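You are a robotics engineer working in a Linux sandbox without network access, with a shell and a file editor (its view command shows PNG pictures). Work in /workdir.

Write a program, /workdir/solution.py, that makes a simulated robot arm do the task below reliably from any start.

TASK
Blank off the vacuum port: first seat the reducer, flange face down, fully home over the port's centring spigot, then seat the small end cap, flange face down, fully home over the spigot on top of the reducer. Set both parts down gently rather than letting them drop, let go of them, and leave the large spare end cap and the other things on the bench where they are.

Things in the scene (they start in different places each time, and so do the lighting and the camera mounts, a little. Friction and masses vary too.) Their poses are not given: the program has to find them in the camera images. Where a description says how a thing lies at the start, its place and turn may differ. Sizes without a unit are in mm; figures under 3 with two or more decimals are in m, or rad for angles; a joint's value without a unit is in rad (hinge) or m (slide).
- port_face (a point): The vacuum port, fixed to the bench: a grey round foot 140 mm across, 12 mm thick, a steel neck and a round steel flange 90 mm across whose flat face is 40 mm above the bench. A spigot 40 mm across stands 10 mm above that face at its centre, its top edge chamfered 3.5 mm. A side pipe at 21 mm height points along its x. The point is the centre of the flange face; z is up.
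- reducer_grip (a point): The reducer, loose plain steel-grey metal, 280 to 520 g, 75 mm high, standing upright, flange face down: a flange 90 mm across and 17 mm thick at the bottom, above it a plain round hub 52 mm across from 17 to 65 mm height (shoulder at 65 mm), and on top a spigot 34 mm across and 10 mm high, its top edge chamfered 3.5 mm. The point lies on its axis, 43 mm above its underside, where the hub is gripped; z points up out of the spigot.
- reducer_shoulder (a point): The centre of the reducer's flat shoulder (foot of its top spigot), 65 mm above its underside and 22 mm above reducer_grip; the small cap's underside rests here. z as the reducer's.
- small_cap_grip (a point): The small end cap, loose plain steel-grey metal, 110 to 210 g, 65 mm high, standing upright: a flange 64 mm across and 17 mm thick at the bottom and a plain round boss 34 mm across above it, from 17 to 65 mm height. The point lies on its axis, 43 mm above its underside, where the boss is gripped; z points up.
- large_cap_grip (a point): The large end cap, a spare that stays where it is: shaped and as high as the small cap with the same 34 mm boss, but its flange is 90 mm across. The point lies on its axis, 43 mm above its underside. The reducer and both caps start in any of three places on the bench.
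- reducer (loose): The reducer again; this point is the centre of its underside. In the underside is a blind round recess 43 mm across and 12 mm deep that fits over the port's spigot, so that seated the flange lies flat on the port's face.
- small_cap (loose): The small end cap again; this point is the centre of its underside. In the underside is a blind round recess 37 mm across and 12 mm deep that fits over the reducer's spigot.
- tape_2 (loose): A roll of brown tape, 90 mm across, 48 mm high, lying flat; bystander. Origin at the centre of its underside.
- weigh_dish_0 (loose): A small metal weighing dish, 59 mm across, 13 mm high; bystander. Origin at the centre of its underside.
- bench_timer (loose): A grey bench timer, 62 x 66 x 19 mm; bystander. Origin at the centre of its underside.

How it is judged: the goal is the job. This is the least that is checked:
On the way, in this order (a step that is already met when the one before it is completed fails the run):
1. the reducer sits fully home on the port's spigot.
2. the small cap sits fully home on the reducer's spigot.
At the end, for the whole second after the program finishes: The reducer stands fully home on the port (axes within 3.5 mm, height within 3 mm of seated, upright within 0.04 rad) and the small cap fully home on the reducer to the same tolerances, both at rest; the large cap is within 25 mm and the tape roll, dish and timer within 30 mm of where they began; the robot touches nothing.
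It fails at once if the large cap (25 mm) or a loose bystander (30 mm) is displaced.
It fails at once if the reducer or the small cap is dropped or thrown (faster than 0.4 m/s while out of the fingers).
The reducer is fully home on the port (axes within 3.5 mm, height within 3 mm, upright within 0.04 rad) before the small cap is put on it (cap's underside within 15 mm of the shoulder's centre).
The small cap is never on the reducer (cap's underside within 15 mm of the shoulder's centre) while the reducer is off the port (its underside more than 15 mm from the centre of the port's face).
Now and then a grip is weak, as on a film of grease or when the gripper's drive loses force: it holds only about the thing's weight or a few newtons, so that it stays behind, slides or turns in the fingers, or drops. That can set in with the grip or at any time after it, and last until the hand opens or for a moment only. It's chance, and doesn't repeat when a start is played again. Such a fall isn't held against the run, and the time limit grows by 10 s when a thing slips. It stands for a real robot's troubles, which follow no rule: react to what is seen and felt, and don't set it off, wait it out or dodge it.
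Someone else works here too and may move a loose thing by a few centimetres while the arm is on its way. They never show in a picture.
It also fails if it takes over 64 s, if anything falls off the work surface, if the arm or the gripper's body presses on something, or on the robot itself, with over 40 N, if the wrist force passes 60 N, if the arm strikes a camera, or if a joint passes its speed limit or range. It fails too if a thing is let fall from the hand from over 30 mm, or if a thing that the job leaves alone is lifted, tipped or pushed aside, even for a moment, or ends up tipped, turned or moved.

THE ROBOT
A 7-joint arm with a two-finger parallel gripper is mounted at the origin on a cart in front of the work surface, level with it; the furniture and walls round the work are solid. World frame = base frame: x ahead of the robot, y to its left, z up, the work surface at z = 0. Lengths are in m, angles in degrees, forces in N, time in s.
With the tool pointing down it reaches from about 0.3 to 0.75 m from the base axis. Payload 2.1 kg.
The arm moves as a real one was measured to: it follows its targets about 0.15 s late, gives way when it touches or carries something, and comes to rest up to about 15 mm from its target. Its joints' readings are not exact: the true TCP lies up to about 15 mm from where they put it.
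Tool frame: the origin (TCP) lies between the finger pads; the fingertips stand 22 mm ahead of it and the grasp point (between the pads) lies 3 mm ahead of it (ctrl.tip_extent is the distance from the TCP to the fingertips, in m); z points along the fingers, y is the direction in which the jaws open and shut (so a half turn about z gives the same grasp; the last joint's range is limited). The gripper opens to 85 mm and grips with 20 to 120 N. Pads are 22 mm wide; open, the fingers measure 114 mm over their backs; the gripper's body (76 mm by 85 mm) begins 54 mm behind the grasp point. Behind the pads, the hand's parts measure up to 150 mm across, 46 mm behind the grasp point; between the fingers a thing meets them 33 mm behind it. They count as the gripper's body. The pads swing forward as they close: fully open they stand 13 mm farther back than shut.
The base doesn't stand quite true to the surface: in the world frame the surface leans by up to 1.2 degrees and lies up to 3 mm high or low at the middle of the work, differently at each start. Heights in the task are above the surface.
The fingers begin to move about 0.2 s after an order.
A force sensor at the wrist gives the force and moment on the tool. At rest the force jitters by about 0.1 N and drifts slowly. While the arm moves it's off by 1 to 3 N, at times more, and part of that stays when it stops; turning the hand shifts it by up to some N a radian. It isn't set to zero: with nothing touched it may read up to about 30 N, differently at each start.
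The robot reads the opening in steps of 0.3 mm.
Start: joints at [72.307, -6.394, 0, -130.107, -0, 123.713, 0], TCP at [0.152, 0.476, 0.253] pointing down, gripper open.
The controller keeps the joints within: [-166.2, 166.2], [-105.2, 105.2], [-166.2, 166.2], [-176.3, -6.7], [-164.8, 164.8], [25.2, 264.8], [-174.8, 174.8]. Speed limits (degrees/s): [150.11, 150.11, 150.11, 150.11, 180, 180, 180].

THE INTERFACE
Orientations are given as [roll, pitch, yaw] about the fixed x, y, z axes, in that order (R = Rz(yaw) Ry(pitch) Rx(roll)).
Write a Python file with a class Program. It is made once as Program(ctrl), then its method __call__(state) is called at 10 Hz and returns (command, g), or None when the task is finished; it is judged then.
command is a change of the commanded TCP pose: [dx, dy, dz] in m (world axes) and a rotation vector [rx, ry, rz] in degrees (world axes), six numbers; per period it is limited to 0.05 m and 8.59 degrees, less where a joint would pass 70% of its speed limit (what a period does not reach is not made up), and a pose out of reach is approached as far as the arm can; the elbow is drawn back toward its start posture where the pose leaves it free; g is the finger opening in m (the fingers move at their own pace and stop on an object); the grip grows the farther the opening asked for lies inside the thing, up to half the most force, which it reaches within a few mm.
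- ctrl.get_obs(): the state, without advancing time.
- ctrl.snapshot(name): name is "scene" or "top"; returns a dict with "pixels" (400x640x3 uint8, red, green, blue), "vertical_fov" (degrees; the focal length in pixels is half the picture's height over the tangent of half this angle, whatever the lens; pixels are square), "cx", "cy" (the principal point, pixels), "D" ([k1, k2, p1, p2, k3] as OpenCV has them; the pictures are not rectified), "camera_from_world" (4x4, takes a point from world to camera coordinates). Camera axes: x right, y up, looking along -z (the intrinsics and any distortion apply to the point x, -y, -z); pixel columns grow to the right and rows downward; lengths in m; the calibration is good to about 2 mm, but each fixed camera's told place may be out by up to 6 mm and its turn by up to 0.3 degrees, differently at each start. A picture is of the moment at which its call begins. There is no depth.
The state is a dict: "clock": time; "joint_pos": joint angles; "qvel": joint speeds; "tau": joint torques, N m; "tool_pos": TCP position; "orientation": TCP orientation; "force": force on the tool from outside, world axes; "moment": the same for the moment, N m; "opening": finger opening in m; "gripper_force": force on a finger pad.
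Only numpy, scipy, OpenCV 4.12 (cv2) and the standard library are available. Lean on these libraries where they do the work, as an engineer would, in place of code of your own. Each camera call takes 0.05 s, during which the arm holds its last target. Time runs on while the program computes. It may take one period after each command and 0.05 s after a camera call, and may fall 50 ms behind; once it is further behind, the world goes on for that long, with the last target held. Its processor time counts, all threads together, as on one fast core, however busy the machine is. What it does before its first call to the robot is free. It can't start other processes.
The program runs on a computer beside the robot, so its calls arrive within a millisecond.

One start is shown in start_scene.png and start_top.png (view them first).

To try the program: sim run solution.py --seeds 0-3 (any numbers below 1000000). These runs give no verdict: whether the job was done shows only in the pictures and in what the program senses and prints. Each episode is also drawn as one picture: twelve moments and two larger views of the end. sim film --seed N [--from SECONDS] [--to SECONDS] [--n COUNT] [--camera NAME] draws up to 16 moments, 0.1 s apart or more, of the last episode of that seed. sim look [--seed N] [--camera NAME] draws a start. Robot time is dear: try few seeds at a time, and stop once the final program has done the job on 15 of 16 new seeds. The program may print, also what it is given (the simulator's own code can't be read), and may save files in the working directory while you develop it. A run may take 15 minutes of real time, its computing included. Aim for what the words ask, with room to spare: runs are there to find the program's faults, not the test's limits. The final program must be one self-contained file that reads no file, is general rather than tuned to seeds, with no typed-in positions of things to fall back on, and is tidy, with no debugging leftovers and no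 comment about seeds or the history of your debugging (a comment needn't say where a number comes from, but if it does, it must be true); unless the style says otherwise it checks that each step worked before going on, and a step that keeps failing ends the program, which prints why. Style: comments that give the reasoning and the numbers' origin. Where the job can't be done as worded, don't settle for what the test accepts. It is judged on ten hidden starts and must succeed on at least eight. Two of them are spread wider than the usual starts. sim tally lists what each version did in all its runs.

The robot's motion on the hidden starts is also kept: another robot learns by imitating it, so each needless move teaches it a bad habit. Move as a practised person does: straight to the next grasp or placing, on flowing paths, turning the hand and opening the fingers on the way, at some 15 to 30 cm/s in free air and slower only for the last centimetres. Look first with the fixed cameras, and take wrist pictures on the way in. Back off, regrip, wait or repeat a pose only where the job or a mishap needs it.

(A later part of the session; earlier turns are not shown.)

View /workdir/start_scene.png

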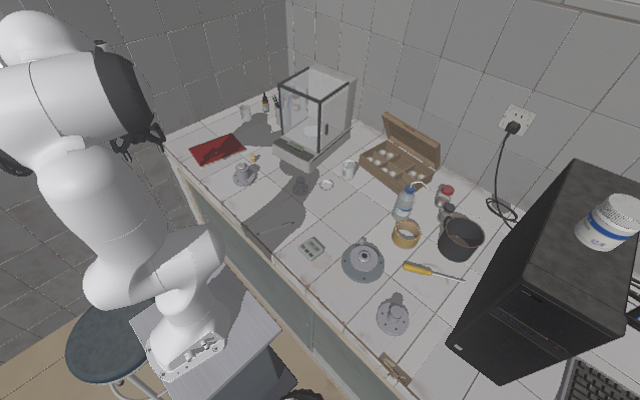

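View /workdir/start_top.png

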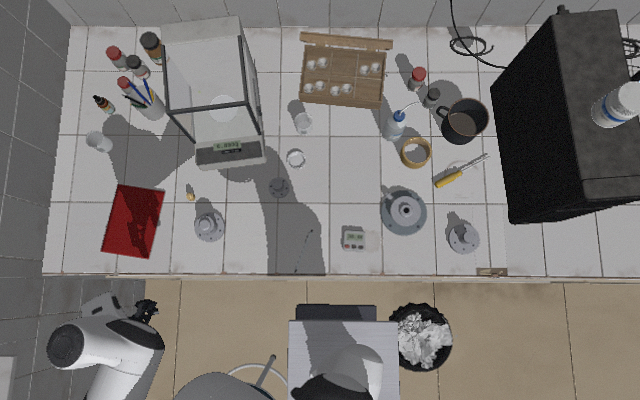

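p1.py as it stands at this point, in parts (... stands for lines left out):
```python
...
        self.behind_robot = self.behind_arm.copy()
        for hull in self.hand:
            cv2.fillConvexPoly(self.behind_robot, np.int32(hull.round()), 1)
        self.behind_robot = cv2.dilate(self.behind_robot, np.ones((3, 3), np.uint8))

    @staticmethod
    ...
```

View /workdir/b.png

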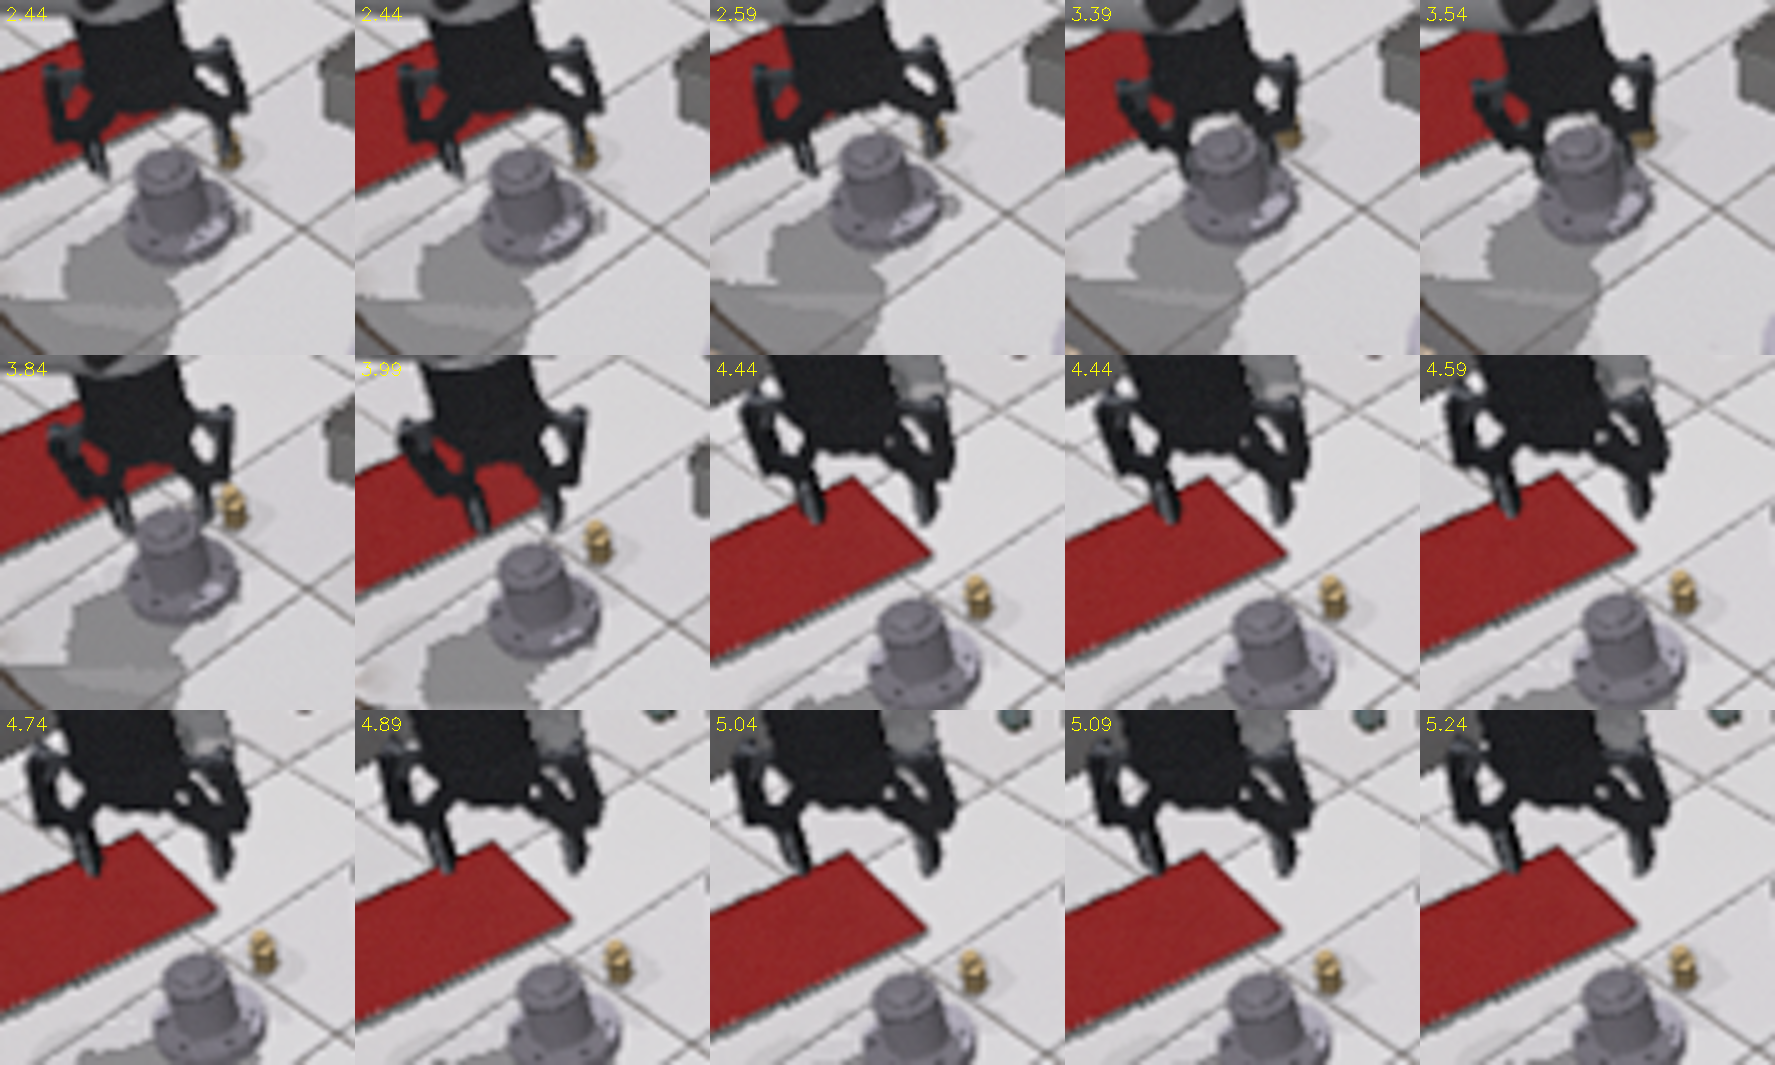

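```bash
cd /workdir; export OMP_NUM_THREADS=1 OPENBLAS_NUM_THREADS=1; python3 - <<'E'
s=open('ident2.py').read()
s=s.replace("+x[13]*J[:,2]*w[:,None])","+x[13]*J[:,2]*w[:,None]+at2*x[14:21]*V)").replace("def res(x,at=1):","def res(x,at2,at=1):").replace("np.r_[.15,.015,.05,.75,1.5,.5,1.9,.3,1.1,.8,1,.6,2,1]","np.r_[.1,.01,.3,.83,1.5,.5,1.9,.3,1.3,.8,1,.6,2,1,np.zeros(7)+.1]").replace("max_nfev=12","max_nfev=10,x_scale='jac'")
open('ident3.py','w').write(s)
E
time python3 ident3.py 4 7 11 2>/dev/null
```

```text
[0.093 0.01  0.247 0.842 1.827 1.126 1.303 1.316 0.917 0.876 0.938 0.61  3.396 0.871 1.752 5.635 1.999 4.339 2.076 1.126 0.293] [1.223 1.25  1.34  1.634 1.318 1.994] 223
[0.09  0.008 5.616 1.479 3.243 0.693 4.109 0.467 2.112 1.152 1.243 0.811 2.793 1.262 0.1   0.1   0.1   0.1   0.1   0.1   0.1  ] [2.637 1.786 2.254 2.229 1.857 1.784] 223

real	0m56.229s
user	0m55.848s
sys	0m0.213s
```

```bash
cd /workdir; python3 - <<'E'
s=open('p1.py').read()
s=s.replace('''        self.behind_robot = cv2.dilate(self.behind_robot, np.ones((3, 3), np.uint8))''','''        spare = 3 if name == "scene" else 29    # from above, the forearm's bulge and a bracket stick out
        self.behind_robot = cv2.dilate(self.behind_robot, np.ones((spare, spare), np.uint8))''')
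open('p1.py','w').write(s)
s=open('p2.py').read()
def cut(a,b,new):
    global s
    i=s.index(a);j=s.index(b,i);s=s[:i]+new+s[j:]
def rep(a,b):
    global s
    assert a in s,a
    s=s.replace(a,b)
cut("    # Fitted to logged free","    MOST_TRIM",'''    # Fitted to logged free moves, to about 1.3 mm: the springs in the joints and at the
    # flange, the joints' dry and viscous friction, and the delay and lag of the response.
    JOINT_SPRINGS, FLANGE_SPRINGS = np.diag([40, 30, 50, 25, 35, 25, 10]), np.diag([840] * 3 + [18] * 3)
    DRY = np.array([1.1, 1.3, 1.3, 0.9, 0.9, 0.95, 0.6])
    VISCOUS = np.array([1.8, 5.6, 2.0, 4.3, 2.1, 1.1, 0.3])
    DELAY, DAMPING, INERTIA = 0.075, 0.093, 0.01
''')
rep("    # Fitted to logged free moves, to about 1.3 mm: the springs in the joints and at the\n    # flange,","    # These match logged free moves to about 1.3 mm: the springs in the joints and at the\n    # flange,")
cut("        at_tcp, at_flange =","        self.aims.append",'''        if free:
            gain = 0.6 / (1 + (norm(self.ideal_speed[:3]) / 0.2) ** 2)      # the model is rougher at speed
            self.trim += gain * (self.ideal - pose_of(arm) - self.trim)
            self.trim = np.clip(self.trim, -self.MOST_TRIM, self.MOST_TRIM)

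        # The joints' speeds: what the move needs, and the elbow's own drift.
        at_tcp, at_flange = arm.jacobian(arm.tcp), arm.jacobian(arm.flange())
        rates = np.radians(state["qvel"])
        rates = rates + np.linalg.pinv(at_tcp) @ (self.speed - at_tcp @ rates)
        # It takes 0.005 rad, some 2 mm, to swing the lead, so the goal's jitter doesn't, and
        # it fades in a joint that should stand still, which would otherwise creep on.
        self.sliding = np.clip(self.sliding + (rates / 0.005 - 1.5 * self.sliding) * dt, -1, 1)
        springs = self.JOINT_SPRINGS + at_flange.T @ self.FLANGE_SPRINGS @ at_flange
        lead = at_tcp @ np.linalg.solve(springs, self.DRY * self.sliding + self.VISCOUS * rates)

''')
rep("goal, arm, seen_at, now,","goal, arm, state, now,");rep("0.005, seen_at, 0.01",'0.005, state["clock"], 0.01');rep("self.clock = seen_at",'self.clock = state["clock"]')
rep("(not free) trim and lead are held, or they would push.","(not free) the trim is held, or it would push ever harder.")
rep('self.world.arm(), self.state["clock"], now','self.world.arm(), self.state, now')
cut("class Mishap","class GiveUp",'''class Mishap(Exception):
    """A step went wrong and the part has to be taken again; if lost, found again first."""

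    def __init__(self, part, what, lost=True):
        super().__init__(f"The {part} {what}.")
        self.part, self.lost = part, lost


''')
cut("                yield from self.come_to_rest(check","    # --- sensing",'''                yield from self.stand_clear(check=CAP)
                print("Both parts are home.")
                return
            except Mishap as mishap:
                print(mishap)
                self.home.pop(mishap.part, None)
                mishaps[mishap.part] += 1
                last = mishaps[mishap.part] == ATTEMPTS
                if mishap.lost or last:
                    yield from self.let_go()
                    yield from self.stand_clear()
                if last:
                    raise GiveUp(f"the {mishap.part} could not be seated in {ATTEMPTS} attempts") from None
                if mishap.lost:
                    yield from self.find_again(mishap.part)

''')
rep("ATTEMPTS = 4","WEAK = 30.0         # half the force that a sound grip puts on a pad\nATTEMPTS = 5        # for each part")
rep('''        for top, room in hurdles:
            safe = max(safe, top + hang + HEADROOM)
''','''        for top, room in hurdles:
            safe = max(safe, top + hang + HEADROOM - 0.4 * room)    # stay low until it is near
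''')
rep('''            raise Mishap(name, "has slipped out''','''            self.holding = None
            raise Mishap(name, "has slipped out''')
rep("norm(off[:2]) < 0.004 and abs","norm(off[:2]) < 0.005 and abs")
rep('''        deadline = self.state["clock"] + 7
        while True:
            self.watch_held(self.glance(), name)
            self.check_grip(name)
''','''        taken, hang, deadline = self.pose(), self.world.x[SLOT["held"]][2], self.state["clock"] + 7
        while True:
            self.watch_held(self.glance(), name)
            self.check_grip(name)
            # Later on the seat is the nearest place known to be free, so then it is best to go on.
            if norm((self.servo.wanted - taken)[:2]) < 0.015 and (
                    self.state["gripper_force"] < WEAK or self.world.x[SLOT["held"]][2] > hang + 0.012):
                yield from self.put_back(name, taken)
                raise Mishap(name, "was gripped too weakly", lost=False)
''')
rep('''    def seat(self''','''    def put_back(self, name, taken):
        """Set the part down where it was taken, and open the fingers."""
        self.free = self.wrench()
        for _ in range(25):
            self.check_grip(name)
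            if self.pose()[2] < taken[2] + 0.002 and self.servo.speed[2] <= 0 or self.load()[2] > 2 * TOUCH:
                break
            yield self.command(taken, down=CREEP + 2.0 * max(self.servo.wanted[2] - taken[2], 0))
        self.world.doubt(name, [0.003, 0.003, 0])
        yield from self.let_go()

    def seat(self''')
rep('''                self.note_home(name)
                return
''','''                self.note_home(name)
                return
            if self.from_home(name)[2] > SPIGOT + 0.005:
                raise Mishap(name, "has slid in the fingers, so only a look can tell if it is home")
''')
cut("    def let_go","    def find_again",'''    def let_go(self):
        """Stop pushing, and open the fingers until they are well off the part."""
        name, self.holding, goal = self.holding, None, self.pose()
        self.opening = WIDTH[name] + PLAY if name else 0.085
        # The height at which the fingertips are 20 mm over this part, or over any on the bench.
        self.clear_height = goal[2] + 0.055 if name else goal[2] - self.world.over_bench(goal[:3]) + 0.11
        if not name:
            goal = self.servo.wanted.copy()
        for _ in range(10):
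            if self.state["opening"] > self.opening - 0.025:
                break
            yield self.command(goal, free=False)

    def stand_clear(self, check=None):
        """Rise off the part and come to rest, which takes five periods with their pictures."""
        goal = self.servo.wanted.copy()
        goal[2] = max(goal[2], self.clear_height)
        for period in range(5):
            view = self.glance("scene")
            if check and period:
                self.watch_home(view, check)
            yield self.command(goal)

''')
rep("self.released_at = None","self.clear_height = None")
rep("self.opening = WIDTH[name] + 0.033      # for the reducer, all that the gripper has","self.opening = WIDTH[name] + PLAY")
rep("TOUCH = 4.0 ","PLAY = 0.033        # the open fingers' room round a part: for the reducer, all there is\nTOUCH = 4.0 ")
open('p2.py','w').write(s)
E
cat > inj_aim.py <<'E'
_sp=_P.seat_pose
def _f(s,n,g):
    p=_sp(s,n,g);a=s.scene_eye[0]*3000+2*(n==CAP);p[:2]+=.0075*np.array([np.cos(a),np.sin(a)]);return p
_P.seat_pose=_f
_fh=_P.from_home
def _g(s,n):
    a=s.scene_eye[0]*3000+2*(n==CAP);return _fh(s,n)-.0075*np.array([np.cos(a),np.sin(a),0])*(_sys._getframe(1).f_code.co_name=='carry')
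_P.from_home=_g
E
bash go.sh 9-10 inj_aim.py; python3 summ.py 9 10; python3 show.py 9 | cut -c1-150
```

```text
seed 9: ran (23.65 s, 0.45 s of it while the program computed)
  peaks (forces smoothed over 0.04 s; joint_speed as a share of its limit): {'wrist_N': 13.04, 'joint_speed': 0.26}; upsets: ['reducer was moved 22 mm at 1.8 s']
    The small cap was gripped too weakly.
    Both parts are home.
seed 10: ran (32.72 s, 1.22 s of it while the program computed)
  peaks (forces smoothed over 0.04 s; joint_speed as a share of its limit): {'wrist_N': 12.59, 'joint_speed': 0.37}
    The reducer would not go over its spigot.
    Both parts are home.
seed 9 drawn, picture: /workdir/pics/film_39_9.png
seed 10 drawn, picture: /workdir/pics/film_39_10.png
2 run
9 grip(1.3 52.5) home(1.7 1.1 -1.2 h 1.2 51.6) grip(-0.9 53.1) grip(0.8 54.4) home(0.7 -2.4 -0.8 h -0.3 52.1) deny .........................
10 grip(-0.4 53.5) home(-8.5 1.3 8.2 h -1.7 52.7) grip(-0.4 53.8) home(-1.4 -2.2 -1.3 h -0.5 53.7) grip(-0.6 53.3) home(4.1 0.0 -0.1 h 0.7 53.9) deny ...............
0.70 pick P 147 478 251 L -0.3 0.1 e -4.8 1.4 0.0 tr 4 -1 -0 F -3.5 -1.1 -2.5 o85/0   S co(8.1 -2.3|0.10) ha(-0.2 0.1|0.40) be(-0.2 0.2|0.58) be(-0.2 
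0.85 pick P 160 472 237 L -0.2 0.4 e -4.5 1.5 -1.1 tr 5 -2 -1 F -3.0 -0.5 -2.0 o85/0   T co(-1.5 -1.8|0.56) be(-0.4 -0.5|0.59) be(-0.4 -0.5|0.59) be(-
1.00 pick P 189 457 209 L -0.1 0.4 e -4.3 1.8 -0.9 tr 5 -2 -0 F -2.2 -1.9 -5.7 o85/0   S co(0.6 1.5|0.16) ha(0.0 -0.2|0.49) be(-0.2 0.1|0.59) be(-0.1 
1.15 pick P 223 437 187 L -0.1 0.4 e -4.0 2.2 -0.7 tr 5 -3 1 F -1.6 -2.7 -5.0 o85/0   S co(-7.7 -6.4|0.10) ha(0.0 -0.2|0.55) be(-0.1 0.1|0.59) be(-0.2
1.30 pick P 261 415 175 L -0.0 0.2 e -4.0 2.9 -0.8 tr 4 -3 1 F -1.6 -1.3 -4.8 o85/0   T co(-0.6 -0.2|0.68) be(0.0 -0.2|0.57) be(0.0 -0.2|0.57) be(-0.1
1.45 pick P 297 392 166 L -0.1 0.1 e -3.8 3.3 -0.7 tr 4 -3 1 F -2.2 -1.7 -3.8 o85/0   S co(1.3 -0.8|0.34) ha(0.0 -0.1|0.60) be(-0.2 0.1|0.58) be(-0.2 
1.60 pick P 332 369 164 L -0.3 0.0 e -3.7 3.3 -0.5 tr 4 -3 1 F -2.2 -3.5 -3.5 o85/0   S co(0.0 -0.5|0.47) ha(0.0 0.1|0.61) be(-0.2 0.1|0.59) be(-0.2 0
1.75 pick P 366 350 160 L -0.1 0.3 e -3.8 4.2 -0.8 tr 4 -3 1 F -2.0 -3.4 -3.5 o85/0   T co(-0.8 0.1|0.79) be(0.0 -0.4|0.58) be(0.0 -0.3|0.58)
1.90 pick P 401 330 147 L -0.1 0.8 e -3.8 4.5 -0.8 tr 5 -4 1 F -1.9 -2.4 -3.8 o85/0   S co(0.0 -0.2|0.51) ha(0.0 0.1|0.58) be(-0.5 0.4|0.19) be(-1.9 4
2.05 pick P 438 309 137 L -0.3 0.9 e -3.9 4.7 -1.0 tr 5 -4 1 F -1.4 -2.3 -3.5 o85/0   S co(0.5 -0.2|0.46) ha(-0.1 0.2|0.53) be(-1.2 0.7|0.15) be(-1.7 
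2.20 pick P 467 293 129 L -0.3 0.8 e -3.8 5.3 -1.3 tr 4 -5 2 F -0.8 -1.2 -2.8 o85/0   T co(-0.4 0.0|0.76)
2.35 pick P 482 275 116 L -0.5 1.0 e -3.7 5.3 -1.5 tr 4 -6 3 F -1.8 -3.0 -4.1 o85/0   S co(0.5 0.0|0.45) ha(0.1 0.2|0.50) be(0.1 0.0|0.63) be(0.1 0.0|
2.50 pick P 485 260 107 L -0.7 1.0 e -3.5 5.2 -1.4 tr 2 -5 4 F -1.9 -3.1 -2.8 o85/0   S co(0.4 -0.3|0.48) ha(0.1 0.0|0.49) be(0.1 -0.0|0.61) be(0.1 -0
2.65 pick P 478 258 95 L -0.2 0.8 e -3.5 5.3 -1.4 tr 2 -6 4 F -2.0 -2.6 -3.0 o85/0   T co(-0.1 -0.3|0.76) be(-1.1 -1.1|0.17) be(-5.2 -18.2|0.36) be(-0
2.80 pick P 470 264 79 L -0.0 0.6 e -3.4 5.0 -1.5 tr 2 -7 4 F -2.6 -1.7 -3.1 o85/0   S co(0.0 0.1|0.50) ha(0.3 0.1|0.51) be(0.0 0.0|0.63) be(0.0 0.0|0
2.95 pick P 468 266 65 L -0.2 0.4 e -3.2 4.9 -1.5 tr 2 -7 4 F -2.3 -1.5 -3.4 o85/0   S co(0.1 0.1|0.64) ha(0.2 -0.1|0.50) be(0.0 0.0|0.62) be(0.0 0.0|
3.10 pick P 470 262 55 L -0.4 0.4 e -3.1 5.2 -1.7 tr 2 -7 4 F -2.9 -2.1 -3.9 o85/0   T co(-0.4 -0.2|0.79) be(0.1 -1.6|0.18) be(-3.4 -11.1|0.46) be(0.0
3.25 pick P 470 261 51 L -0.4 0.4 e -3.1 5.2 -1.7 tr 2 -7 4 F -2.6 -1.9 -4.0 o85/0   
3.35 pick P 470 262 51 L -0.4 0.4 e -3.1 5.2 -1.7 tr 2 -7 4 F -2.9 -2.1 -3.6 o85/0   
3.45 pick P 470 262 51 L -0.4 0.4 e -3.1 5.2 -1.7 tr 2 -7 4 F -2.9 -2.2 -4.0 o73/0   
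3.55 pick P 470 262 51 L -0.4 0.4 e -3.1 5.2 -1.7 tr 2 -7 4 F -2.5 -2.2 -3.7 o59/0   
3.65 pick P 470 263 52 L -0.3 0.3 e -3.2 5.2 -1.7 tr 2 -7 4 F -2.4 -1.4 -5.4 o50/63   
3.75 carry P 470 262 51 L -0.5 0.3 e -2.9 5.1 -1.8 tr 2 -7 5 F -2.9 -2.2 -6.9 o50/63 OFF -85.6 386.4 -41.8 h 1.3 0.0 52.5  S co(-0.2 0.2|0.58) ha(0.3 
3.90 carry P 470 262 51 L -0.6 0.3 e -2.8 5.0 -1.7 tr 2 -6 5 F -3.0 -2.2 -4.9 o50/64 OFF -85.3 386.0 -41.9 h 1.5 0.0 52.4  S co(-0.3 0.1|0.60) ha(0.2 
4.05 carry P 469 262 58 L -0.8 0.4 e -2.7 5.2 -1.8 tr 3 -6 7 F -2.9 -2.3 -8.6 o50/64 OFF -86.3 386.1 -35.4 h 1.4 0.0 52.3  T co(-0.3 0.0|0.79)
4.20 carry P 469 264 83 L -1.1 0.4 e -2.9 5.3 -1.8 tr 3 -6 8 F -2.9 -0.9 -6.7 o50/64 OFF -87.2 387.0 -10.2 h 1.3 0.0 52.3  S co(-0.3 0.1|0.48) ha(0.0 
4.35 carry P 468 263 118 L -0.8 0.3 e -2.9 5.4 -1.8 tr 4 -6 7 F -3.3 -0.4 -5.2 o50/64 OFF -87.5 387.0 24.9 h 1.2 -0.0 52.2  S co(0.1 -0.1|0.53) ha(0.0
4.50 carry P 471 253 141 L -0.5 0.4 e -2.8 5.7 -1.8 tr 4 -6 5 F -3.5 0.1 -4.5 o50/64 OFF -84.2 376.5 48.4 h 1.2 -0.0 52.2  T co(-0.3 0.2|0.77)
4.65 carry P 478 227 144 L -0.5 0.6 e -2.7 6.4 -1.4 tr 4 -5 4 F -2.5 -1.1 -5.9 o50/64 OFF -77.3 350.1 51.2 h 1.0 -0.0 52.0  S co(-0.1 -0.3|0.46) ha(-0
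4.80 carry P 488 190 137 L -0.7 0.6 e -2.4 6.7 -1.3 tr 4 -4 5 F -2.4 -3.2 -7.3 o50/64 OFF -67.9 312.8 44.4 h 1.0 -0.0 51.9  S co(-0.1 0.0|0.54) ha(-0.
4.95 carry P 499 148 133 L -0.9 0.4 e -1.9 7.1 -1.5 tr 3 -4 5 F -3.1 -2.4 -6.7 o50/64 OFF -56.7 271.1 40.7 h 1.0 -0.0 51.9  T co(-0.4 0.0|0.81)
5.10 carry P 509 106 135 L -0.9 0.3 e -1.6 7.3 -1.7 tr 3 -4 5 F -2.3 -2.9 -6.1 o50/64 OFF -46.4 229.5 42.3 h 0.9 -0.0 51.7  S co(0.0 0.3|0.77) ha(0.0 
5.25 carry P 516 66 136 L -0.7 0.2 e -1.2 7.5 -1.8 tr 3 -4 5 F -2.5 -3.9 -6.5 o50/64 OFF -39.3 189.7 43.4 h 0.9 -0.1 51.7  S co(0.1 0.2|0.73) ha(0.0 0
5.40 carry P 522 29 137 L 0.1 0.0 e -0.7 7.9 -2.0 tr 3 -4 5 F -2.8 -3.3 -6.3 o50/64 OFF -32.7 152.9 44.7 h 0.9 -0.1 51.7  T co(-0.4 -0.1|0.81)
5.55 carry P 535 -11 138 L 0.2 -0.4 e -0.3 8.1 -2.3 tr 3 -5 5 F -2.2 -2.5 -5.7 o50/64 OFF -19.9 113.7 45.9 h 1.0 -0.1 51.6  S co(0.1 0.3|0.61) ha(0.0 
5.70 carry P 544 -51 140 L -0.1 0.6 e -0.1 8.3 -2.6 tr 3 -5 5 F -2.8 -5.5 -6.8 o50/64 OFF -10.8 73.1 47.4 h 1.2 -0.1 51.6  S co(0.3 0.2|0.56) ha(-0.1 
5.85 carry P 553 -84 141 L -0.2 1.0 e 0.2 8.5 -2.6 tr 2 -6 6 F -2.7 -2.6 -6.8 o50/64 OFF -2.9 40.0 48.7 h 1.2 -0.1 51.6  T co(0.0 0.0|0.76)
6.00 carry P 557 -105 133 L 0.2 1.0 e 0.5 8.3 -2.9 tr 1 -7 6 F -2.5 -3.5 -6.3 o50/64 OFF 1.4 19.6 40.0 h 1.2 -0.1 51.6  S co(0.7 0.5|0.61) ha(0.2 0.1|
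6.15 carry P 559 -115 121 L 0.2 1.1 e 0.6 8.1 -3.2 tr 1 -8 8 F -2.8 -3.3 -7.3 o50/64 OFF 3.7 9.2 28.8 h 1.2 -0.1 51.6  S co(0.3 0.4|0.59) ha(0.1 0.2|0
6.30 carry P 561 -117 115 L 0.1 0.9 e 0.6 8.2 -3.2 tr -1 -8 9 F -3.2 -2.6 -6.9 o50/64 OFF 5.6 7.4 22.1 h 1.2 -0.1 51.6  T co(0.0 -0.1|0.76)
6.45 carry P 562 -116 111 L 0.1 0.6 e 0.5 8.0 -3.3 tr -3 -8 9 F -3.1 -2.1 -6.5 o50/64 OFF 6.5 8.4 18.9 h 1.2 -0.1 51.6  S co(0.3 0.1|0.57) ha(0.1 0.2|
6.60 carry P 560 -116 108 L 0.1 0.4 e 0.6 7.9 -3.4 tr -4 -8 10 F -3.2 -2.1 -6.7 o50/64 OFF 5.2 7.9 15.5 h 1.2 -0.1 51.6  S co(0.4 0.3|0.55) ha(0.1 0.1
6.75 seat P 558 -116 104 L 0.1 0.3 e 0.5 7.8 -3.4 tr -4 -9 10 F -3.1 -2.3 -7.4 o50/64 OFF 2.9 8.2 11.4 h 1.2 -0.1 51.6 M 0.02 -0.04 0.05 T co(0.0 0.0|
6.90 seat P 556 -117 102 L -0.3 0.4 e 0.5 7.8 -3.4 tr -3 -8 11 F -2.9 -2.3 -6.6 o50/64 OFF 1.4 7.0 9.9 h 1.2 -0.1 51.6 M 0.01 -0.05 0.06 
7.00 seat P 556 -117 102 L -0.6 0.4 e 0.5 7.8 -3.4 tr -3 -8 10 F -3.3 -2.4 -6.2 o50/64 OFF 1.4 6.3 9.6 h 1.2 -0.1 51.6 M -0.01 -0.06 0.06 
7.10 seat P 556 -117 101 L -0.6 0.4 e 0.5 7.8 -3.4 tr -3 -8 10 F -4.8 -2.0 -0.1 o50/64 OFF 1.4 6.8 8.6 h 1.2 -0.1 51.6 M -0.05 0.44 0.03 
7.20 seat P 557 -117 101 L -0.6 0.2 e 0.5 7.8 -3.4 tr -3 -8 10 F -4.2 -1.8 2.2 o50/64 OFF 2.3 6.7 8.5 h 1.2 -0.1 51.6 M 0.11 0.43 0.03 
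7.30 seat P 557 -117 101 L -0.8 0.2 e 0.5 7.8 -3.4 tr -3 -8 10 F -4.3 -1.1 3.0 o50/64 OFF 2.6 6.4 8.4 h 1.2 -0.1 51.6 M 0.21 0.36 0.02 
7.40 seat P 558 -117 101 L -1.0 0.2 e 0.5 7.8 -3.4 tr -3 -8 10 F -4.5 -1.4 4.4 o50/64 OFF 2.8 6.4 8.2 h 1.2 -0.1 51.6 M 0.11 0.46 0.03 
7.50 seat P 558 -117 101 L -1.1 0.2 e 0.5 7.8 -3.4 tr -3 -8 10 F -4.8 -1.2 5.1 o50/65 OFF 3.0 6.3 8.1 h 1.2 -0.1 51.6 M 0.15 0.52 0.03 
7.60 seat P 558 -117 101 L -1.1 0.2 e 0.5 7.8 -3.4 tr -3 -8 10 F -4.9 -1.0 6.2 o50/65 OFF 3.0 6.3 8.1 h 1.2 -0.1 51.6 M 0.18 0.58 0.02 
7.70 seat P 558 -117 101 L -1.0 0.2 e 0.5 7.8 -3.4 tr -3 -8 10 F -5.0 -1.0 6.7 o50/65 OFF 3.0 6.3 8.1 h 1.2 -0.1 51.6 M 0.18 0.63 0.02 
7.80 seat P 558 -117 101 L -1.0 0.2 e 0.5 7.8 -3.4 tr -3 -8 10 F -5.1 -0.8 7.0 o50/65 OFF 3.1 6.4 8.1 h 1.2 -0.1 51.6 M 0.15 0.64 0.01 
7.90 seat P 558 -117 101 L -1.0 0.2 e 0.5 7.8 -3.4 tr -3 -8 10 F -4.7 -0.7 5.5 o50/65 OFF 3.1 6.3 8.1 h 1.2 -0.1 51.6 M 0.18 0.58 0.03 
8.00 seat P 556 -118 101 L -1.0 0.2 e 0.5 7.8 -3.4 tr -4 -8 5 F -2.2 -1.6 -4.4 o50/64 OFF 1.2 5.6 8.5 h 1.2 -0.1 51.6 M 0.08 -0.24 0.07 
8.10 seat P 552 -120 102 L -0.9 0.5 e 0.6 7.8 -3.4 tr -3 -8 6 F -3.7 -2.7 -7.2 o50/64 OFF -3.4 3.7 9.2 h 1.2 -0.1 51.6 M 0.00 0.01 0.05 
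8.20 seat P 550 -120 104 L -0.8 0.7 e 0.6 7.8 -3.4 tr -2 -8 7 F -3.1 -2.6 -6.5 o50/64 OFF -5.2 3.3 11.0 h 1.2 -0.1 51.6 M 0.01 -0.03 0.05 
8.30 seat P 550 -120 104 L -0.6 0.6 e 0.6 7.8 -3.4 tr -1 -8 8 F -3.3 -2.4 -7.1 o50/64 OFF -5.0 4.0 11.1 h 1.2 -0.1 51.6 M 0.01 -0.02 0.06 
8.40 seat P 550 -119 103 L -0.5 0.6 e 0.6 7.8 -3.4 tr -0 -8 8 F -3.2 -2.1 -7.1 o50/64 OFF -4.9 5.1 10.8 h 1.2 -0.1 51.6 M 0.02 -0.07 0.07 
8.50 seat P 550 -118 103 L -0.4 0.6 e 0.6 7.8 -3.4 tr 1 -9 9 F -3.3 -2.2 -6.7 o50/64 OFF -4.9 5.7 10.7 h 1.2 -0.1 51.6 M 0.04 -0.07 0.07 
8.60 seat P 550 -118 104 L -0.4 0.6 e 0.6 7.8 -3.4 tr 2 -9 9 F -3.3 -2.1 -6.5 o50/64 OFF -4.7 5.5 10.9 h 1.2 -0.1 51.6 M 0.01 -0.07 0.06 
8.70 seat P 551 -119 104 L -0.4 0.5 e 0.6 7.8 -3.4 tr 3 -9 9 F -3.4 -1.9 -6.5 o50/64 OFF -4.1 4.9 10.9 h 1.2 -0.1 51.6 M 0.01 -0.05 0.06 
8.80 seat P 552 -120 102 L -0.5 0.2 e 0.6 7.8 -3.4 tr 3 -9 8 F -3.2 -2.1 -5.9 o50/64 OFF -2.3 4.1 9.6 h 1.2 -0.1 51.6 M -0.01 -0.07 0.06 
8.90 seat P 554 -121 99 L -0.6 -0.1 e 0.6 7.8 -3.4 tr 3 -9 8 F -1.9 -3.4 -3.9 o50/64 OFF -0.5 3.0 6.6 h 1.2 -0.1 51.6 M -0.52 -0.18 0.05 
9.00 seat P 555 -122 97 L -0.8 -0.2 e 0.6 7.9 -3.4 tr 3 -9 8 F -2.4 -3.6 -5.8 o50/64 OFF 0.7 1.1 4.2 h 1.2 -0.1 51.6 M -0.36 -0.22 0.06 
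9.10 seat P 555 -123 93 L -0.8 -0.1 e 0.6 7.9 -3.4 tr 3 -9 8 F -2.7 -4.3 -6.4 o50/64 OFF 0.3 0.9 0.3 h 1.2 -0.1 51.6 M -0.54 -0.32 0.05 
9.20 seat P 556 -122 92 L -0.8 -0.2 e 0.6 7.9 -3.4 tr 3 -9 8 F -3.0 -4.2 -2.6 o50/64 OFF 1.6 1.2 -0.9 h 1.2 -0.1 51.6 M -0.56 0.17 0.05 
9.30 let_g P 555 -123 92 L -0.7 -0.3 e 0.1 7.3 -2.8 tr 3 -9 8 F -2.9 -4.0 0.8 o50/64   
9.40 let_g P 556 -123 92 L -0.7 -0.3 e 0.1 7.3 -2.8 tr 3 -9 8 F -3.4 -3.3 2.2 o50/64   
9.50 let_g P 556 -123 92 L -0.6 -0.3 e 0.1 7.4 -2.8 tr 3 -9 8 F -4.5 -2.2 -0.0 o50/64   
9.60 pick P 556 -124 93 L -0.6 -0.4 e 0.1 7.3 -2.8 tr 3 -8 5 F -3.5 -2.4 -4.0 o63/0   S co(0.0 -0.4|0.24) ha(0.0 0.1|0.53) be(-0.1 0.1|0.40) be(-0.1 0
9.75 pick P 557 -123 95 L -0.6 -0.7 e 0.1 7.3 -2.8 tr 2 -9 6 F -3.4 -2.4 -3.7 o83/0   S co(3.0 -4.9|0.26) ha(0.0 0.1|0.51) be(-0.0 0.2|0.38) be(0.0 0.
9.90 pick P 559 -122 104 L -0.3 0.2 e 0.2 7.6 -2.9 tr 1 -9 6 F -2.6 -2.4 -4.1 o79/0   T co(-0.5 -0.1|0.76) be(0.0 0.2|0.59) be(0.0 0.2|0.59)
10.05 pick P 561 -124 127 L -0.1 0.5 e 0.2 7.5 -3.0 tr -1 -8 6 F -3.4 -2.4 -3.5 o67/0   S co(0.1 0.1|0.63) ha(-0.1 0.2|0.56) be(-0.1 0.0|0.32) be(0.9 
10.20 pick P 559 -124 157 L -0.0 0.5 e 0.3 7.5 -2.9 tr -2 -8 5 F -2.4 -3.0 -2.2 o67/0   S co(0.1 -0.1|0.50) ha(0.0 -0.1|0.53) be(-0.1 0.1|0.37) be(1.0
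10.35 pick P 554 -114 176 L -0.0 0.5 e 0.6 7.5 -2.9 tr -2 -8 4 F -2.9 -3.5 -2.8 o67/0   T co(-0.1 -0.4|0.66) be(-0.1 0.1|0.59) be(-0.1 0.1|0.59)
10.50 pick P 543 -89 177 L -0.3 0.8 e 0.6 7.4 -2.7 tr -2 -8 4 F -3.2 -3.1 -3.6 o67/0   S co(0.4 0.1|0.44) ha(0.2 -0.3|0.55) be(0.1 0.1|0.53) be(0.1 0.
10.65 pick P 531 -53 171 L -0.6 0.8 e 0.4 6.9 -2.6 tr -2 -9 4 F -2.3 -2.5 -6.3 o67/0   S co(0.5 0.0|0.54) ha(0.2 0.0|0.55) be(0.0 0.1|0.52) be(0.0 0.1
10.80 pick P 517 -12 170 L -0.8 0.7 e 0.1 6.6 -2.6 tr -1 -9 4 F -2.9 -1.6 -4.6 o67/0   T co(0.1 -0.2|0.79) be(0.0 0.1|0.59) be(0.0 0.1|0.59)
10.95 pick P 502 27 173 L -0.9 0.5 e -0.3 6.2 -2.5 tr -1 -8 4 F -1.8 -2.7 -3.1 o67/0   S co(-0.1 -0.1|0.62) ha(0.1 0.1|0.56) be(0.1 0.1|0.50) be(0.1 0
11.10 pick P 487 66 174 L -1.2 0.4 e -0.8 6.0 -2.5 tr -0 -8 4 F -2.9 0.2 -2.2 o67/0   S co(-0.3 0.0|0.75) ha(0.1 0.1|0.60) be(0.1 0.1|0.50) be(0.1 0.1
11.25 pick P 474 104 174 L -1.4 0.2 e -1.2 5.7 -2.4 tr -0 -8 3 F -1.2 -2.1 -4.4 o67/0   T co(0.1 -0.1|0.80) be(0.0 0.0|0.57) be(0.0 0.0|0.57) ho(-0.4 
11.40 pick P 460 146 171 L -0.8 0.2 e -1.4 5.4 -2.4 tr 0 -7 3 F -2.1 -2.2 -3.9 o67/0   S co(-0.4 -0.3|0.45) ha(0.1 -0.1|0.53) be(0.0 0.1|0.50) be(0.0 
11.55 pick P 447 185 162 L -0.5 -0.0 e -1.7 5.0 -2.2 tr 1 -7 3 F -3.0 -2.3 -3.3 o67/0   S co(0.2 -0.3|0.46) ha(0.1 0.0|0.53) be(0.0 0.1|0.50) be(0.0 0
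11.70 pick P 431 224 146 L -0.1 0.3 e -2.1 4.8 -2.2 tr 2 -7 3 F -3.6 -2.2 -5.0 o67/0   T co(0.0 0.0|0.79) be(-0.2 0.1|0.14) be(19.6 -2.1|0.19) ho(-0.4
11.85 pick P 418 261 131 L -0.5 0.2 e -2.4 4.3 -2.0 tr 2 -6 3 F -3.5 -1.9 -3.0 o67/0   S co(0.0 -0.4|0.49) ha(0.2 0.0|0.53) be(0.0 0.1|0.52) be(0.0 0.
12.00 pick P 407 302 123 L -0.5 0.3 e -2.7 4.0 -2.1 tr 3 -5 3 F -2.3 -1.5 -2.0 o67/0   S co(-0.2 -0.3|0.42) ha(0.1 0.1|0.55) be(0.0 0.1|0.51) be(0.0 0
12.15 pick P 396 341 121 L -0.0 0.7 e -3.3 3.8 -2.0 tr 3 -5 3 F -3.9 0.1 -4.8 o67/0   T co(0.1 0.2|0.79) ho(-0.4 -0.4|0.63) ho(-0.3 -0.4|0.63)
12.30 pick P 387 368 116 L -0.2 0.6 e -3.4 3.6 -1.8 tr 3 -5 3 F -2.9 -1.2 -2.7 o67/0   S co(2.1 -0.9|0.22) ha(0.0 -0.2|0.57) be(0.2 0.0|0.53) be(0.2 0
12.45 pick P 381 382 105 L -0.6 0.8 e -3.5 3.6 -1.6 tr 3 -5 3 F -3.6 -0.2 -3.3 o67/0   S co(0.4 -0.4|0.11) ha(-0.1 -0.2|0.57) be(0.2 -0.0|0.55) be(0.2
12.60 pick P 381 387 88 L -0.7 0.6 e -3.8 3.3 -1.6 tr 3 -4 3 F -2.6 -1.0 -4.2 o67/0   T co(0.3 0.2|0.74) ho(-0.3 -0.4|0.64) ho(-0.3 -0.4|0.64)
12.75 pick P 382 386 68 L -0.6 0.6 e -3.7 3.3 -1.6 tr 3 -4 4 F -2.5 -2.4 -5.3 o67/0   S co(-5.7 6.6|0.05) ha(0.1 0.0|0.57) be(0.1 0.1|0.57) be(0.1 0.1
12.90 pick P 382 386 57 L -0.5 0.6 e -3.6 3.2 -1.5 tr 3 -4 4 F -2.9 -2.3 -3.6 o67/0   S co(-9.4 0.3|0.06) ha(0.1 -0.1|0.58) be(0.2 0.0|0.54) be(0.1 0.
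13.05 pick P 381 387 52 L -0.4 0.5 e -3.7 3.2 -1.5 tr 3 -4 4 F -2.8 -1.9 -3.7 o67/0   
13.15 pick P 381 387 51 L -0.5 0.5 e -3.7 3.2 -1.5 tr 3 -4 4 F -3.0 -2.1 -3.8 o67/0   
13.25 pick P 381 387 51 L -0.5 0.5 e -3.7 3.2 -1.5 tr 3 -4 4 F -2.8 -2.5 -3.9 o54/0   
13.35 pick P 381 387 51 L -0.5 0.5 e -3.7 3.2 -1.5 tr 3 -4 4 F -2.8 -2.2 -3.6 o39/0   
13.45 pick P 381 387 52 L -0.5 0.4 e -3.7 3.2 -1.5 tr 3 -4 4 F -2.6 -2.0 -4.4 o32/60   
13.55 carry P 381 387 52 L -0.5 0.5 e -3.8 3.2 -1.5 tr 3 -5 5 F -2.2 -2.2 -1.2 o32/60 OFF -177.7 508.2 -107.4 h -0.9 0.0 53.1  T co(-0.1 0.2|0.76)
13.70 carry P 381 387 52 L -0.4 0.6 e -3.8 3.3 -1.3 tr 2 -5 5 F -2.2 -1.7 -4.0 o33/21 OFF -177.8 508.3 -107.3 h -1.0 -0.0 53.3  S co(1.4 9.1|0.07) ha(
13.85 carry P 381 386 59 L -0.5 0.8 e -3.8 3.3 -1.4 tr 2 -5 6 F -2.4 -2.3 -5.7 o33/18 OFF -177.6 507.6 -100.5 h -1.0 -0.0 53.3  
13.95 carry P 381 387 66 L -0.6 0.5 e -3.8 3.3 -1.4 tr 2 -5 6 F -2.9 -2.5 -3.6 o33/18 OFF -177.0 507.9 -93.4 h -1.0 -0.0 53.3  
14.05 carry P 381 388 66 L -0.6 0.4 e -3.8 3.3 -1.4 tr 2 -6 5 F -2.8 -1.7 -4.1 o33/18 OFF -177.4 508.8 -93.3 h -1.0 -0.0 53.3  
14.15 carry P 380 388 60 L -0.6 0.5 e -3.8 3.3 -1.4 tr 2 -6 4 F -3.0 -1.6 -4.4 o33/18 OFF -177.9 508.7 -98.8 h -1.0 -0.0 53.3  
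14.25 carry P 381 386 53 L -0.6 0.6 e -3.8 3.3 -1.4 tr 2 -6 4 F -3.2 -2.0 -5.5 o33/18   
14.35 carry P 381 386 49 L -0.5 0.7 e -3.8 3.3 -1.4 tr 2 -6 4 F -2.3 -1.9 -3.2 o33/18   
14.45 carry P 381 386 49 L -0.4 0.7 e -3.8 3.3 -1.4 tr 2 -6 4 F -2.6 -2.4 -4.9 o33/18   
14.55 pick P 381 387 50 L -0.4 0.7 e -3.7 3.3 -1.3 tr 2 -6 4 F -2.3 -1.9 -3.4 o46/0   S co(-3.3 6.4|0.06) ha(0.1 -0.1|0.55) be(-0.3 0.1|0.52) be(-0.3 
14.70 pick P 382 387 52 L -0.3 0.6 e -3.7 3.3 -1.3 tr 2 -6 4 F -2.5 -2.2 -3.5 o66/0   
14.80 pick P 381 387 52 L -0.3 0.6 e -3.7 3.3 -1.3 tr 2 -6 4 F -2.7 -1.9 -3.7 o67/0   
14.90 pick P 380 386 52 L -0.4 0.6 e -3.7 3.2 -1.3 tr 2 -6 4 F -2.6 -2.0 -3.4 o54/0   
15.00 pick P 380 385 52 L -0.4 0.6 e -3.7 3.2 -1.4 tr 2 -6 4 F -2.5 -1.8 -3.5 o39/0   
15.10 pick P 380 385 53 L -0.3 0.5 e -3.7 3.2 -1.4 tr 2 -6 4 F -2.6 -1.5 -4.8 o32/59   
15.20 carry P 380 385 53 L -0.4 0.6 e -3.8 3.2 -1.3 tr 3 -5 4 F -2.8 -1.8 -5.0 o32/59 OFF -177.7 508.0 -107.4 h 0.8 0.0 54.4  T co(0.0 0.2|0.77)
15.35 carry P 379 385 53 L -0.4 0.6 e -3.8 3.3 -1.2 tr 3 -5 4 F -2.9 -1.9 -5.6 o32/59 OFF -178.2 507.5 -107.8 h 0.7 -0.0 54.5  S co(0.5 -0.2|0.09) ha(
15.50 carry P 380 385 59 L -0.5 0.5 e -3.7 3.2 -1.3 tr 3 -5 6 F -3.4 -2.0 -6.8 o32/59 OFF -177.4 507.2 -101.1 h 0.5 -0.0 54.5  S co(3.6 -0.9|0.10) ha(
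15.65 carry P 380 384 84 L -0.7 0.3 e -3.8 3.0 -1.3 tr 3 -4 6 F -3.2 -1.8 -5.2 o32/59 OFF -177.3 507.0 -76.8 h 0.7 -0.0 54.6  T co(0.3 0.2|0.76)
15.80 carry P 379 384 120 L -0.8 0.1 e -3.8 3.3 -1.8 tr 3 -4 6 F -3.8 -1.9 -3.9 o32/59 OFF -177.8 506.1 -39.9 h 0.7 -0.0 54.0  S co(0.7 -0.2|0.34) ha(
15.95 carry P 382 374 155 L -0.8 0.0 e -4.0 4.0 -1.9 tr 3 -3 5 F -3.3 -1.3 -3.7 o32/59 OFF -175.0 496.1 -4.2 h 0.4 -0.1 53.5  S co(-0.5 -0.5|0.41) ha(
16.10 carry P 392 351 181 L -0.8 0.2 e -3.7 4.3 -1.9 tr 3 -3 4 F -2.8 0.3 -3.7 o32/59 OFF -165.2 473.0 21.6 h 0.4 -0.1 53.5  T co(-0.2 0.1|0.77)
16.25 carry P 405 316 194 L -0.6 0.3 e -3.7 5.2 -1.7 tr 3 -3 3 F -1.9 -2.0 -4.0 o32/59 OFF -152.9 437.8 34.6 h 0.0 -0.1 53.0  S co(0.3 -0.1|0.43) ha(-
16.40 carry P 417 274 195 L -0.5 0.7 e -3.3 5.9 -1.4 tr 3 -3 3 F -1.9 -0.8 -4.6 o32/59 OFF -141.3 396.6 36.3 h -0.1 -0.1 52.8  S co(0.0 -0.3|0.43) ha(
16.55 carry P 430 236 192 L -0.2 0.8 e -2.9 6.4 -1.5 tr 3 -4 3 F -2.2 -3.5 -6.0 o32/59 OFF -128.2 358.0 33.6 h -0.2 -0.1 52.8  T co(-0.3 -0.1|0.81)
16.70 carry P 444 197 191 L 0.2 0.7 e -2.5 6.9 -1.4 tr 3 -5 3 F -2.5 -2.4 -6.1 o32/59 OFF -113.9 320.0 32.4 h -0.4 -0.1 52.5  S co(0.2 0.0|0.48) ha(-0
16.85 carry P 459 157 191 L 0.1 0.4 e -1.9 7.3 -1.5 tr 3 -6 3 F -2.5 -2.9 -4.9 o32/59 OFF -98.7 279.5 32.9 h -0.5 -0.1 52.4  S co(0.4 0.1|0.51) ha(-0.
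17.00 carry P 472 116 191 L 0.0 0.2 e -1.5 7.6 -1.5 tr 3 -6 3 F -3.5 -3.2 -6.6 o32/59 OFF -86.1 238.5 33.0 h -0.5 -0.1 52.4  T co(-0.1 0.0|0.80)
17.15 carry P 481 76 192 L 0.1 0.1 e -1.2 7.9 -1.8 tr 4 -7 3 F -2.9 -2.9 -4.9 o32/59 OFF -76.7 198.7 33.7 h -0.4 -0.1 52.2  S co(-0.1 0.4|0.77) ha(-0.
17.30 carry P 497 37 194 L -0.1 -0.5 e -0.8 8.1 -2.1 tr 4 -7 3 F -2.9 -4.5 -5.0 o32/59 OFF -60.3 160.0 35.7 h -0.3 -0.2 52.1  S co(0.0 0.2|0.74) ha(0.
17.45 carry P 514 -4 192 L -0.9 -0.2 e -0.4 8.4 -2.1 tr 4 -8 3 F -3.2 -2.9 -4.1 o32/59 OFF -43.3 118.3 33.4 h -0.3 -0.2 52.1  T co(0.0 0.0|0.80)
17.60 carry P 527 -44 189 L -0.8 0.6 e 0.0 8.6 -2.3 tr 3 -8 3 F -3.1 -3.9 -5.8 o32/59 OFF -30.5 78.5 31.2 h -0.3 -0.2 52.1  S co(0.6 0.3|0.58) ha(-0.1
17.75 carry P 540 -80 198 L -0.7 1.1 e 0.6 8.7 -2.5 tr 2 -9 4 F -2.1 -4.2 -4.9 o32/59 OFF -18.3 41.9 39.3 h -0.3 -0.2 52.1  S co(0.6 0.3|0.54) ha(0.0 
17.90 carry P 549 -106 205 L -0.3 0.9 e 1.0 8.9 -2.5 tr 1 -9 4 F -3.4 -3.4 -3.7 o32/59 OFF -9.0 16.6 46.7 h -0.3 -0.2 52.1  T co(0.1 -0.1|0.74)
18.05 carry P 553 -121 196 L 0.1 0.9 e 1.4 8.6 -2.6 tr 0 -9 5 F -2.3 -3.8 -4.8 o32/59 OFF -5.1 2.1 37.9 h -0.3 -0.2 52.1  S co(0.8 0.4|0.51) ha(0.3 -0
18.20 carry P 555 -127 183 L 0.1 0.9 e 1.5 8.4 -2.8 tr -1 -9 6 F -3.6 -2.7 -5.7 o32/59 OFF -3.0 -3.8 24.6 h -0.3 -0.2 52.1  S co(0.6 0.5|0.48) ha(0.1 
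18.35 carry P 556 -125 176 L -0.0 0.8 e 1.4 8.4 -2.8 tr -4 -9 7 F -3.0 -2.4 -5.1 o32/59 OFF -1.7 -2.5 18.0 h -0.3 -0.2 52.1  T co(-0.1 0.1|0.59)
18.50 carry P 555 -124 172 L -0.0 0.5 e 1.5 8.3 -3.0 tr -5 -8 8 F -3.1 -2.1 -5.0 o32/59 OFF -2.3 -1.4 14.0 h -0.3 -0.2 52.1  S co(0.2 0.3|0.47) ha(0.1
18.65 carry P 553 -124 168 L 0.0 0.4 e 1.5 8.3 -3.0 tr -6 -8 10 F -3.4 -2.7 -5.3 o32/59 OFF -4.1 -1.7 9.6 h -0.3 -0.2 52.1  S co(0.2 0.1|0.59) ha(0.0 
18.80 carry P 553 -124 167 L 0.1 0.2 e 1.5 8.3 -3.0 tr -8 -8 11 F -2.7 -2.5 -4.9 o32/59 OFF -4.2 -1.1 8.4 h -0.3 -0.2 52.1  T co(-0.2 0.0|0.60)
18.95 seat P 552 -124 169 L -0.3 0.2 e 1.5 8.3 -3.0 tr -8 -8 11 F -2.9 -1.8 -4.9 o32/59 OFF -5.0 -1.5 10.3 h -0.3 -0.2 52.1 M 0.02 -0.06 0.06 S co(0.3
19.10 seat P 551 -124 171 L -0.7 0.1 e 1.5 8.2 -3.0 tr -8 -8 10 F -3.1 -2.4 -4.7 o32/59 OFF -6.4 -2.3 12.8 h -0.3 -0.2 52.1 M 0.01 -0.08 0.07 
19.20 seat P 549 -124 171 L -0.8 0.3 e 1.5 8.2 -3.0 tr -8 -8 10 F -3.4 -2.5 -4.5 o32/59 OFF -8.0 -2.1 12.2 h -0.3 -0.2 52.1 M 0.01 -0.10 0.05 
19.30 seat P 547 -123 168 L -0.6 0.5 e 1.5 8.2 -3.0 tr -6 -8 9 F -2.8 -2.2 -4.6 o32/59 OFF -10.7 -1.3 9.6 h -0.3 -0.2 52.1 M 0.03 -0.06 0.07 
19.40 seat P 547 -124 167 L -0.5 0.4 e 1.5 8.2 -3.0 tr -6 -8 9 F -3.8 -2.2 -0.6 o32/60 OFF -10.5 -1.4 9.0 h -0.3 -0.2 52.1 M 0.07 0.05 0.06 
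19.50 seat P 548 -124 167 L -0.5 0.2 e 1.5 8.2 -3.0 tr -6 -8 9 F -4.0 -2.4 1.6 o32/60 OFF -9.6 -1.3 8.9 h -0.3 -0.2 52.1 M 0.04 0.11 0.07 
19.60 seat P 548 -124 167 L -0.5 0.1 e 1.5 8.2 -3.0 tr -6 -8 9 F -4.7 -2.2 3.5 o32/60 OFF -9.0 -1.3 8.7 h -0.3 -0.2 52.1 M 0.11 0.22 0.07 
19.70 seat P 549 -124 167 L -0.5 0.1 e 1.5 8.2 -3.0 tr -6 -8 9 F -4.8 -1.8 5.1 o32/60 OFF -8.6 -1.4 8.6 h -0.3 -0.2 52.1 M 0.20 0.31 0.08 
19.80 seat P 549 -124 167 L -0.7 0.1 e 1.5 8.2 -3.0 tr -6 -8 9 F -5.1 -1.5 6.9 o32/61 OFF -8.4 -1.4 8.5 h -0.3 -0.2 52.1 M 0.28 0.36 0.08 
19.90 seat P 549 -124 167 L -0.7 0.0 e 1.5 8.2 -3.0 tr -6 -8 9 F -5.3 -1.6 7.7 o32/61 OFF -8.2 -1.5 8.5 h -0.3 -0.2 52.1 M 0.33 0.39 0.09 
20.00 seat P 549 -124 167 L -0.8 0.0 e 1.5 8.2 -3.0 tr -6 -8 9 F -5.7 -1.4 8.7 o32/61 OFF -8.0 -1.6 8.4 h -0.3 -0.2 52.1 M 0.37 0.43 0.10 
20.10 seat P 549 -124 167 L -0.8 -0.0 e 1.5 8.2 -3.0 tr -6 -8 9 F -5.7 -1.6 9.2 o32/61 OFF -7.8 -1.6 8.3 h -0.3 -0.2 52.1 M 0.30 0.36 0.10 
20.20 seat P 550 -124 167 L -0.8 0.0 e 1.5 8.2 -3.0 tr -5 -8 2 F -3.7 -2.5 -0.9 o32/60 OFF -7.1 -1.6 8.9 h -0.3 -0.2 52.1 M -0.05 0.04 0.05 
20.30 seat P 550 -123 168 L -0.8 0.5 e 1.5 8.3 -3.0 tr -3 -8 2 F -3.4 -2.1 -5.4 o32/60 OFF -7.9 -1.2 9.9 h -0.3 -0.2 52.1 M 0.03 -0.01 0.06 
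20.40 seat P 550 -123 169 L -0.7 0.7 e 1.5 8.3 -3.0 tr -1 -9 4 F -3.2 -2.0 -4.9 o32/60 OFF -8.0 -0.7 11.2 h -0.3 -0.2 52.1 M 0.04 -0.09 0.06 
20.50 seat P 550 -123 170 L -0.7 0.6 e 1.5 8.3 -3.0 tr 1 -9 5 F -3.1 -2.6 -5.1 o32/60 OFF -7.4 -0.8 11.7 h -0.3 -0.2 52.1 M 0.02 -0.08 0.06 
20.60 seat P 551 -123 171 L -0.6 0.5 e 1.5 8.3 -3.0 tr 2 -10 4 F -3.2 -2.2 -5.5 o32/60 OFF -6.4 -1.2 12.5 h -0.3 -0.2 52.1 M 0.02 -0.07 0.05 
20.70 seat P 553 -124 172 L -0.6 0.3 e 1.5 8.3 -3.0 tr 2 -10 3 F -2.8 -2.2 -5.0 o32/60 OFF -4.7 -1.6 13.9 h -0.3 -0.2 52.1 M 0.02 -0.07 0.06 
20.80 seat P 554 -124 173 L -0.6 0.2 e 1.5 8.3 -3.0 tr 2 -10 2 F -3.0 -2.3 -4.8 o32/60 OFF -3.3 -1.7 14.6 h -0.3 -0.2 52.1 M 0.01 -0.09 0.06 
20.90 seat P 554 -124 171 L -0.5 0.4 e 1.5 8.3 -3.0 tr 3 -10 2 F -2.9 -2.2 -4.3 o32/60 OFF -3.2 -1.6 12.4 h -0.3 -0.2 52.1 M 0.04 -0.06 0.07 
21.00 seat P 555 -124 165 L -0.5 0.5 e 1.5 8.3 -3.0 tr 3 -10 2 F -2.4 -1.9 -3.2 o32/60 OFF -2.8 -2.0 6.7 h -0.3 -0.2 52.1 M 0.41 -0.55 0.05 
21.10 seat P 557 -124 159 L -0.6 0.4 e 1.5 8.4 -3.0 tr 3 -10 2 F -2.8 -2.3 -5.0 o32/60 OFF -1.0 -2.2 1.0 h -0.3 -0.2 52.1 M 0.03 -0.11 0.06 
21.20 seat P 558 -125 158 L -0.6 0.4 e 1.5 8.4 -3.0 tr 3 -10 2 F -2.3 -2.2 -4.4 o32/60 OFF 0.6 -2.3 -0.5 h -0.3 -0.2 52.1 M 0.03 -0.18 0.06 
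21.30 let_g P 558 -124 158 L -0.5 0.4 e 1.1 9.4 -2.6 tr 3 -10 2 F -3.9 -1.4 1.6 o32/60   
21.40 let_g P 558 -124 158 L -0.5 0.3 e 1.1 9.4 -2.6 tr 3 -10 2 F -4.5 -1.8 2.7 o32/60   
21.50 let_g P 559 -124 158 L -0.5 0.3 e 1.1 9.4 -2.6 tr 3 -10 2 F -5.3 -2.2 -1.6 o32/60   
21.60 stand P 562 -124 157 L -0.6 0.3 e 1.0 8.9 -2.9 tr 0 -10 2 F -2.9 -2.3 -3.8 o45/0   S co(0.5 0.4|0.55) ha(0.3 0.4|0.52)
21.75 stand P 563 -124 156 L -0.5 0.3 e 1.1 8.5 -3.0 tr -1 -9 4 F -3.4 -2.2 -4.2 o66/0   S co(0.5 0.5|0.54) ha(0.2 0.3|0.52) ho(0.9 0.3|0.62) ho(0.9 0
21.90 stand P 562 -125 163 L -0.5 0.7 e 1.1 8.3 -3.2 tr -2 -9 6 F -2.9 -2.3 -4.5 o67/0   S co(0.3 0.4|0.59) ha(0.0 0.3|0.53) ho(0.9 0.3|0.59) ho(0.9 0
22.05 stand P 562 -125 189 L -0.3 0.9 e 1.0 8.1 -3.3 tr -3 -9 7 F -3.2 -2.7 -2.2 o67/0   S co(0.2 0.0|0.48) ha(-0.1 0.4|0.51) ho(0.9 0.3|0.56) ho(0.9 
22.20 stand P 559 -124 216 L -0.2 0.5 e 1.0 8.1 -3.2 tr -3 -9 5 F -3.6 -2.3 -1.6 o67/0   S co(0.3 -0.2|0.48) ha(-0.1 0.1|0.47) ho(0.9 0.3|0.53) ho(0.9
22.35 - P 557 -124 223 L -0.3 0.4 e 1.0 8.0 -3.2 tr -3 -9 5 F -2.6 -2.6 -3.3 o67/0   
joints 0.36 0.17 0.19 -0.04 0.31 -0.14 0.00 flex 0.9 1.6 -0.8 cpu [0.01950439 0.0764219 ]
```

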